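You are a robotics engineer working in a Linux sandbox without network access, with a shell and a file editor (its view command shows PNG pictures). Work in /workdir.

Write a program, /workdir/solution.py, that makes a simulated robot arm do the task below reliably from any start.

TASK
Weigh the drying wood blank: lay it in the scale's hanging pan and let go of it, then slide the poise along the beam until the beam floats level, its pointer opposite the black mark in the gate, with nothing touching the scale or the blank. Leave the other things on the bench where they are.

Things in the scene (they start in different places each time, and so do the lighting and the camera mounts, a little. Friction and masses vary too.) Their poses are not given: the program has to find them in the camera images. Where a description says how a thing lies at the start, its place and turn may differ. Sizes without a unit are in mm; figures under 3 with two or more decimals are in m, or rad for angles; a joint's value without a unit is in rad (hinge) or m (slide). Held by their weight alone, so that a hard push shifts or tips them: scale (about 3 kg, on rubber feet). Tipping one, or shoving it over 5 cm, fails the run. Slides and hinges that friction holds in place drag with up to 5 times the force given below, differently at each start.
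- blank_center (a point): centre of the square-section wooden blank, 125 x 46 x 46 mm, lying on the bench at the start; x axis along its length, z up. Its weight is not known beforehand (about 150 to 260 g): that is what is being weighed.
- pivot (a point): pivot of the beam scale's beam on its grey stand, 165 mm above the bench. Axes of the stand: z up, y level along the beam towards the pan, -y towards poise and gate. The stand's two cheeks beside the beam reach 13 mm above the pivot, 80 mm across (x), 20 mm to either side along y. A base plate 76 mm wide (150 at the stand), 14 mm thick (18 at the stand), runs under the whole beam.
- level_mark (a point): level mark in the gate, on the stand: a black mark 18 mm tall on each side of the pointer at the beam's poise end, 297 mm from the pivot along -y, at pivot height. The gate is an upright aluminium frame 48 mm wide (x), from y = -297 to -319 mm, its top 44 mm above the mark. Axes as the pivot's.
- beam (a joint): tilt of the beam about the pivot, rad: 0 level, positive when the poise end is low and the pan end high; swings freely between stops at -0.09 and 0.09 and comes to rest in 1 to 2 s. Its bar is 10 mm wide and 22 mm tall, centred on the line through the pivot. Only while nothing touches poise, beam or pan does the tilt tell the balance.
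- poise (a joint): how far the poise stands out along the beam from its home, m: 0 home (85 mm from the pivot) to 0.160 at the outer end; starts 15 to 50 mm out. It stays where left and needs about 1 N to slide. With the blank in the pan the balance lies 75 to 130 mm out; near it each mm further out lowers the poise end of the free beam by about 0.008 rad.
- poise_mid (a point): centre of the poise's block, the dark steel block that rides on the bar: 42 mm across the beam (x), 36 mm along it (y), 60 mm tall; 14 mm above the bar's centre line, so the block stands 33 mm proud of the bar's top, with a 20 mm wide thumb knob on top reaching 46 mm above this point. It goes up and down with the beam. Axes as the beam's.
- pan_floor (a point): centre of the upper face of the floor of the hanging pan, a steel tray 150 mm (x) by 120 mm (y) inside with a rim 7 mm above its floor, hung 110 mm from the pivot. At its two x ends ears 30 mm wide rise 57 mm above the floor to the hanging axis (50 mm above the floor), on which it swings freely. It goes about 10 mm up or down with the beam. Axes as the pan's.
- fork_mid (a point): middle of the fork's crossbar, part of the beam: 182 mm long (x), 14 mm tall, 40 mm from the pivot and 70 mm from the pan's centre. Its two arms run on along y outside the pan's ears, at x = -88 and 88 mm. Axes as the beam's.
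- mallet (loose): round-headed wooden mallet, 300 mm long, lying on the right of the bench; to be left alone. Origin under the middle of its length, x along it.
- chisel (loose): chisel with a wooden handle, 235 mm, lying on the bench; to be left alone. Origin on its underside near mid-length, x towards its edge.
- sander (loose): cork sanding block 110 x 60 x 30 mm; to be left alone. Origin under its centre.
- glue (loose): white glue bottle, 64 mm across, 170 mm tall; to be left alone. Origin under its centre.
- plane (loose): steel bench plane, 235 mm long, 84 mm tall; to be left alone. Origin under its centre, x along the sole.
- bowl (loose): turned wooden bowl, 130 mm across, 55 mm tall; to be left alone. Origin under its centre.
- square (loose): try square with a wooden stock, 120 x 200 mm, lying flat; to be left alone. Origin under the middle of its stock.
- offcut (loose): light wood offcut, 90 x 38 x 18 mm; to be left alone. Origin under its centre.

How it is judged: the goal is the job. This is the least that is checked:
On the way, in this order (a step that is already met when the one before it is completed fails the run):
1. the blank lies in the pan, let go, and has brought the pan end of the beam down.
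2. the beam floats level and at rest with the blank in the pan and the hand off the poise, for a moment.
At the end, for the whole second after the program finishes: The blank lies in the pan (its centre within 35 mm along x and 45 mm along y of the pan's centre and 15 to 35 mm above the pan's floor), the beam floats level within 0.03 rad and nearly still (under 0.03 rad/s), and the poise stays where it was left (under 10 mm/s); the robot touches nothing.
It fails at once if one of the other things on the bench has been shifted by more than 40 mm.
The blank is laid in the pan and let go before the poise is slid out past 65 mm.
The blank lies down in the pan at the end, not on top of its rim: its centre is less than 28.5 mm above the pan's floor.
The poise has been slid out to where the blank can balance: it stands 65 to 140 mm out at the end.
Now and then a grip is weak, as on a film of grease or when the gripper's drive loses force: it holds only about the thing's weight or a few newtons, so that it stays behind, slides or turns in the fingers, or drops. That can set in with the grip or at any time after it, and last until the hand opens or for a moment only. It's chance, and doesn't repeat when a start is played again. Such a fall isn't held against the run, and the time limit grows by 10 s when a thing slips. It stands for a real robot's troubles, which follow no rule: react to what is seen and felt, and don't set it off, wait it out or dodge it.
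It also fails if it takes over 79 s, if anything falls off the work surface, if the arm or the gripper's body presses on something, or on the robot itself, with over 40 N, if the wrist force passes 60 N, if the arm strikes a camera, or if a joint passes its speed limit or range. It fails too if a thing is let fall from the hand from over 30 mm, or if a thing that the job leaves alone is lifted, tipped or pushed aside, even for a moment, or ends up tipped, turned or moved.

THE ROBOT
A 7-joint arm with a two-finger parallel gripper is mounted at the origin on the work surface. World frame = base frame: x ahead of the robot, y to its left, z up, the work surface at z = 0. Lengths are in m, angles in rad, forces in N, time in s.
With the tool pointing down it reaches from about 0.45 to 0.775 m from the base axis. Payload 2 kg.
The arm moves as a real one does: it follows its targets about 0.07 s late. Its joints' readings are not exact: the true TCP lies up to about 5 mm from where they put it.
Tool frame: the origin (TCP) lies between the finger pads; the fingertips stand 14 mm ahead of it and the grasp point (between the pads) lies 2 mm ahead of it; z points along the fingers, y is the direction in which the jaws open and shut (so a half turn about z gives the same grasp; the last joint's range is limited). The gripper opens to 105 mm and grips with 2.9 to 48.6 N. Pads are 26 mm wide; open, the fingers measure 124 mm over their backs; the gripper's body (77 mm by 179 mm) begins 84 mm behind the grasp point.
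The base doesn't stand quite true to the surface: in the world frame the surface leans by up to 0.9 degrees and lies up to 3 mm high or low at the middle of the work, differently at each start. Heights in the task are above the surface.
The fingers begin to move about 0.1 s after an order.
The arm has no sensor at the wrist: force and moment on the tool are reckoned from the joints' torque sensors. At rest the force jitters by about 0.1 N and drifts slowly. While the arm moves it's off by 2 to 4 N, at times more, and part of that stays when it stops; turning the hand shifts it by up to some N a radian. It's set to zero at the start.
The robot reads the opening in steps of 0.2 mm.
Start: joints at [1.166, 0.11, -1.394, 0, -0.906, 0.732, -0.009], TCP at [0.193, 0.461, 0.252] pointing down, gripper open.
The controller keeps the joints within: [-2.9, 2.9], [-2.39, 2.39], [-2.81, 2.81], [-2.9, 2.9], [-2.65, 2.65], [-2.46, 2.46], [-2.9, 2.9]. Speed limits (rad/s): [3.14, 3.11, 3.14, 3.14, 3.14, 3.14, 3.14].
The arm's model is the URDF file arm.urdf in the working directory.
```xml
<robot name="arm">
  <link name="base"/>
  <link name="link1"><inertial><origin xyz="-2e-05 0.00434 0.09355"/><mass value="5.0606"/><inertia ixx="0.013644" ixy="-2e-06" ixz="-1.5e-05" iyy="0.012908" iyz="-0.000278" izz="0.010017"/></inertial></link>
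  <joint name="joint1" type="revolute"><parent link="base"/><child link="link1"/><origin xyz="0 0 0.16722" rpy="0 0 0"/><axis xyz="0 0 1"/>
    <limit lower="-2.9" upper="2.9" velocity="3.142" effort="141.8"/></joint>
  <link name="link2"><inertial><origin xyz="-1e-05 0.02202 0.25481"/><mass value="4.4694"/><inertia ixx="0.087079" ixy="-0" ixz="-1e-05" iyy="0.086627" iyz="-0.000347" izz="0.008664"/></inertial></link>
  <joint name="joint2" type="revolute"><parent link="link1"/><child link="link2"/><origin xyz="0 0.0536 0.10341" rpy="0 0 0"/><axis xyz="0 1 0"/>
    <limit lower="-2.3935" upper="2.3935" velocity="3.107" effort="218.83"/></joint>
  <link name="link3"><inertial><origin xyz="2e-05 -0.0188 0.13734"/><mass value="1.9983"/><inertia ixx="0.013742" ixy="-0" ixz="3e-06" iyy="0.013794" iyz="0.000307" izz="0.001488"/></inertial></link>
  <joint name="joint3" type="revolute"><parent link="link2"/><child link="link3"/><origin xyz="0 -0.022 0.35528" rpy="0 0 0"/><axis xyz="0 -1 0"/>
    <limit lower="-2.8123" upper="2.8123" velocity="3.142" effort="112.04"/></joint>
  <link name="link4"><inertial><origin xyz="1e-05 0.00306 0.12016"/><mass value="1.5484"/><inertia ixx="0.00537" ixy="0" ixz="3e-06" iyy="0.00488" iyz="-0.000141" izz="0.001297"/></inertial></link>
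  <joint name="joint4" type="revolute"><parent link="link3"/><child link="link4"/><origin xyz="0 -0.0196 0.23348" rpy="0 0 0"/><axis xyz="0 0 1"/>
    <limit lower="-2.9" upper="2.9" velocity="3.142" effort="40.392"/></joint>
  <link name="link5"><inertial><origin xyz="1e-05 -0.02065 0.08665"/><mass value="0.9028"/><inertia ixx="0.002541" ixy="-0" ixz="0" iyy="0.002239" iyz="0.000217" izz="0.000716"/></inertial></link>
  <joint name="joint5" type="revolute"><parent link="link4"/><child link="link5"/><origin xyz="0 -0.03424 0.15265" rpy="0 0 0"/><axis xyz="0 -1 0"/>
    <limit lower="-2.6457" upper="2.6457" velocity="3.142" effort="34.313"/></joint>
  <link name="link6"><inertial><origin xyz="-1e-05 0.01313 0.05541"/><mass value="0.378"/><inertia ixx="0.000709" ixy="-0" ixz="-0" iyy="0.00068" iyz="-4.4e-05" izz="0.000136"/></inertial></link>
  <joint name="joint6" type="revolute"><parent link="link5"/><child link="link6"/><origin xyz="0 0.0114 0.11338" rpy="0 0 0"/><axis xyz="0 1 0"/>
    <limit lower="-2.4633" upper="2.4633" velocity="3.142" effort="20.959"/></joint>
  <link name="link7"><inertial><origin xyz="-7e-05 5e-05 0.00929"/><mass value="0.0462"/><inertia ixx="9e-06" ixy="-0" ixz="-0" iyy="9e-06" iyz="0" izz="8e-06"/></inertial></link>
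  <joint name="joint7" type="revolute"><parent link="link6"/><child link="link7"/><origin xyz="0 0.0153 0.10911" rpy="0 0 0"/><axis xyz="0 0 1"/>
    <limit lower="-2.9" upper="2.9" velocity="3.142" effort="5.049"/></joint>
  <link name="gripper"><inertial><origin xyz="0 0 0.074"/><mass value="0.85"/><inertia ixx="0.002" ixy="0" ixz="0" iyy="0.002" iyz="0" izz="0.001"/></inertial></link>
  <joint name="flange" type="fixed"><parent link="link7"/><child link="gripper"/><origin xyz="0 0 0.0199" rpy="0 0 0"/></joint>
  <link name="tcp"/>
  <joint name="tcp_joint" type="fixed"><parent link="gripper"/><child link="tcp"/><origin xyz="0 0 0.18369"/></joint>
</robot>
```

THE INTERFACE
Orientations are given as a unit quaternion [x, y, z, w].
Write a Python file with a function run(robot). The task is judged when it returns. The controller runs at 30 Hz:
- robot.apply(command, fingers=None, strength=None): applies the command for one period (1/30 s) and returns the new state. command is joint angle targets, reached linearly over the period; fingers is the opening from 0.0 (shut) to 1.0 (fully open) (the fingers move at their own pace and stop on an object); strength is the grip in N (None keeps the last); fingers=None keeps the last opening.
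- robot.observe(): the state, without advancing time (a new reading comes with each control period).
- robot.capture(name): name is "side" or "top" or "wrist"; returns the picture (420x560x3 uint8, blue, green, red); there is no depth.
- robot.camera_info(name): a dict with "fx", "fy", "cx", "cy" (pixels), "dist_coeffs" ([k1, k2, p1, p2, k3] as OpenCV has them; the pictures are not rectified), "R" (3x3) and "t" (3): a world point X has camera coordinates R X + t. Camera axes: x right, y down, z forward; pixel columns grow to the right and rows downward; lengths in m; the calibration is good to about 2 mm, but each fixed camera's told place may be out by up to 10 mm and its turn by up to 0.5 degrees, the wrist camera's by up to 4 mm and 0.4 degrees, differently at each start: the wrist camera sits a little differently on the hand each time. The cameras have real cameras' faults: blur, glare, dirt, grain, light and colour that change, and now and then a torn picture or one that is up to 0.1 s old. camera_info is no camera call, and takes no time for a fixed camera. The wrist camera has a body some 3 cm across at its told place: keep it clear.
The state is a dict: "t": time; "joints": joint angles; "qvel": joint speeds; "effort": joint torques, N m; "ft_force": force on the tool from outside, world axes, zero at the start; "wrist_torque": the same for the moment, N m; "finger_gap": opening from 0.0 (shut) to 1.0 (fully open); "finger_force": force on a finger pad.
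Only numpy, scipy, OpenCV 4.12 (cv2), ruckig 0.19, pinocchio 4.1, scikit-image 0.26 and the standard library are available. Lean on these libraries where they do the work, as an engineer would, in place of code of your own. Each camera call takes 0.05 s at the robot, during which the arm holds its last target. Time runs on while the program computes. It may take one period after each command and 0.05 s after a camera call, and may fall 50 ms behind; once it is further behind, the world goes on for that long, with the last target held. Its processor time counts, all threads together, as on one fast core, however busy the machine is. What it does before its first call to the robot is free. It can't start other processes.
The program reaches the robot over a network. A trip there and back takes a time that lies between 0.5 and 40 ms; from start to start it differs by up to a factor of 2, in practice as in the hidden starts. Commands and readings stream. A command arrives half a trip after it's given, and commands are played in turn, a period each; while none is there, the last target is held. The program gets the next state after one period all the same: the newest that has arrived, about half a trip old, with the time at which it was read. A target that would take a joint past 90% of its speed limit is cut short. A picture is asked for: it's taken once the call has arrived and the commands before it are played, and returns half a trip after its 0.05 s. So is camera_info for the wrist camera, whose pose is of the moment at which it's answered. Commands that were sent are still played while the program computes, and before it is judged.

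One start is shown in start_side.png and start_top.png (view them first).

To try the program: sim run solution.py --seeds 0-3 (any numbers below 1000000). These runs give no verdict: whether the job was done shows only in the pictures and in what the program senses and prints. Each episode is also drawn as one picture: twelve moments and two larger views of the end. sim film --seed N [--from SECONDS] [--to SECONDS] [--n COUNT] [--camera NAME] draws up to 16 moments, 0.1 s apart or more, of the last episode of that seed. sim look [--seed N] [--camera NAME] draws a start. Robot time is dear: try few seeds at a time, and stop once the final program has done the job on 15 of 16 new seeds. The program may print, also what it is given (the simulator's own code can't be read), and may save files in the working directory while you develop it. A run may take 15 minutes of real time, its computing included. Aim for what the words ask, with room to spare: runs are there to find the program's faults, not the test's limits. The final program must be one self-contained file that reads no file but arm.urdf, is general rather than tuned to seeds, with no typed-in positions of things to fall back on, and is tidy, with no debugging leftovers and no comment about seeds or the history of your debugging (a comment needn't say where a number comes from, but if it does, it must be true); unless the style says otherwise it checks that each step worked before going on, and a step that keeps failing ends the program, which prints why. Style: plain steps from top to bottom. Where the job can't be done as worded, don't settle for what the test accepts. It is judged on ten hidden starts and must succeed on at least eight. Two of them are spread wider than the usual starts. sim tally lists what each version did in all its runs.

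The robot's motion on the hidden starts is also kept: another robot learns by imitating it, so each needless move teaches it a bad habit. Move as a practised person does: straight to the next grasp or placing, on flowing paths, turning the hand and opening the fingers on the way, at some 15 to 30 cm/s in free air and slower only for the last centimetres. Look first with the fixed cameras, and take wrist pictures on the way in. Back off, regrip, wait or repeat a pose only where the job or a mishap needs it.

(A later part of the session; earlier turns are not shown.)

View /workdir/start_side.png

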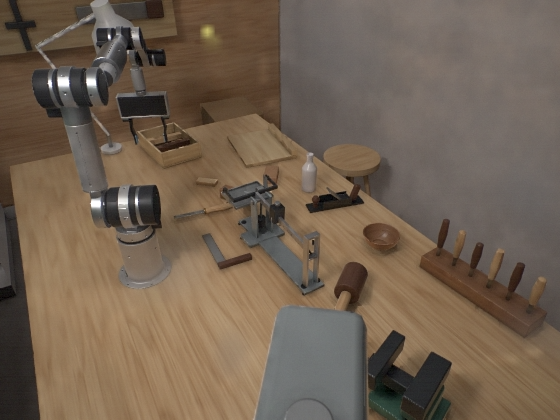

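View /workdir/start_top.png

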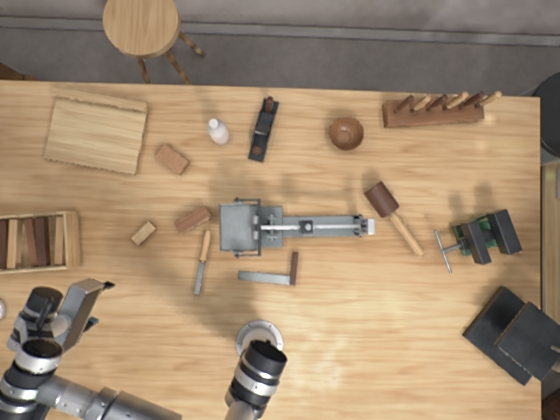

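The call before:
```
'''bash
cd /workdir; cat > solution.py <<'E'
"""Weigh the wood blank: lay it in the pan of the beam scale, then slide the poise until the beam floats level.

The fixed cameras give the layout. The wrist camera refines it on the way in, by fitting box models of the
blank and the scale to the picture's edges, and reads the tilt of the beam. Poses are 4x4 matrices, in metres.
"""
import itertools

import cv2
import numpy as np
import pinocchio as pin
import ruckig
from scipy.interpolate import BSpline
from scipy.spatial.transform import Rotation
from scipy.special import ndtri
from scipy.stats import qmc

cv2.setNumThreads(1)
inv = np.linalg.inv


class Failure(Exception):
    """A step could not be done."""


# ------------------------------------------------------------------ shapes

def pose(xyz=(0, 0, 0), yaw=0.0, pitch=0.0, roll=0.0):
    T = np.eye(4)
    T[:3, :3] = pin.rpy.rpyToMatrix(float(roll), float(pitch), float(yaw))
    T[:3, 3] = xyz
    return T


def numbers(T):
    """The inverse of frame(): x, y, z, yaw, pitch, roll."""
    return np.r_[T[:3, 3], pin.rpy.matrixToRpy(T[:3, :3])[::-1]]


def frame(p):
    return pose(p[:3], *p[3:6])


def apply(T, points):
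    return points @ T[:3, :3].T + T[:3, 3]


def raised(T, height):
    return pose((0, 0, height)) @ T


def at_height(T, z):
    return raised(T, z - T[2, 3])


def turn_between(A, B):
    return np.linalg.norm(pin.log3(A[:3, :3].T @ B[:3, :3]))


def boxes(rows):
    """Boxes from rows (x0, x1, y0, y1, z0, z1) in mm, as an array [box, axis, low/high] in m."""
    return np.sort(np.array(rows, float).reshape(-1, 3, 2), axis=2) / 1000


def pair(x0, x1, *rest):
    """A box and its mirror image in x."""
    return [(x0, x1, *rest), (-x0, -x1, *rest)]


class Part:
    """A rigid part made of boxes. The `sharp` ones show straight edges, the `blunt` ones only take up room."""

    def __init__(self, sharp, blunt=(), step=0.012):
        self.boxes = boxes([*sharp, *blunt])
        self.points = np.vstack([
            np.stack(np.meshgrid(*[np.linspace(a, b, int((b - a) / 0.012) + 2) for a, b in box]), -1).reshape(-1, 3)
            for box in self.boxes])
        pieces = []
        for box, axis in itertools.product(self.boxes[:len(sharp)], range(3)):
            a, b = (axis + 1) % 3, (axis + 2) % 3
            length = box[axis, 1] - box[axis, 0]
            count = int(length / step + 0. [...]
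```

View /workdir/pics/m0.png

```text
1 [0.0142, -0.012, 0.017, -0.51, 0.0, 0.0, 1.0] 0.26 0.25 0.21
5 [0.0117, -0.012, 0.017, 0.0, 0.0, 0.0, 0.0] 0.25 0.07 0.04
6 [0.017, 0.024, 0.017, 0.0, 0.0, 0.0, 0.0] 0.24 0.12 0.09
11 [0.0122, 0.0, 0.017, 0.0, 0.0, 0.04, 1.0] 0.22 0.20 0.05
23 [0.0167, -0.024, 0.017, -0.85, 0.0, 0.08, 1.0] 0.24 1.55 1.34
27 [0.012, 0.012, 0.017, 0.0, 0.0, 0.0, 0.0] 0.24 0.11 0.07
32 [0.0129, 0.0, 0.017, 0.0, 0.12, 0.0, 1.0] 0.25 0.16 0.12
37 [0.0187, -0.024, 0.017, -0.85, 0.0, 0.04, 1.0] 0.25 3.09 1.16
52 [0.0128, 0.0, 0.017, 0.0, 0.12, 0.0, 0.0] 0.26 0.08 0.05
56 [0.0119, 0.012, 0.017, 0.0, 0.0, 0.0, 0.0] 0.27 0.08 0.05
58 [0.0132, 0.012, 0.017, 0.51, 0.0, 0.04, 0.0] 0.26 0.62 0.59
60 [0.0125, -0.024, 0.017, 0.0, 0.0, 0.0, 1.0] 0.26 0.17 0.11
64 [0.0127, 0.0, 0.017, -0.34, 0.0, 0.0, 1.0] 0.25 0.17 0.11
76 the arm cannot reach [0.783 0.197 0.245] 0.28 -0.34 2.50
77 [0.0154, -0.012, 0.017, 0.0, 0.0, 0.0, 0.0] 0.27 0.13 0.10
78 [0.0132, -0.024, 0.017, 0.0, 0.0, 0.0, 1.0] 0.25 0.21 0.12
84 [0.0191, 0.012, 0.017, 0.0, 0.0, 0.04, 0.0] 0.26 0.22 0.17
86 [0.014, 0.012, 0.017, 0.0, 0.0, 0.0, 0.0] 0.29 0.10 0.05
89 [0.0059, 0.0, 0.022, 0.0, -0.24, 0.0, 0.0] 0.26 0.65 0.55
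93 [0.0186, 0.012, 0.017, 0.0, 0.0, 0.0, 0.0] 0.25 0.14 0.10
105 [0.0136, 0.012, 0.017, 0.17, 0.0, 0.0, 0.0] 0.25 0.16 0.12
106 [0.0123, 0.0, 0.022, 0.0, 0.24, 0.0, 1.0] 0.26 0.32 0.23
```

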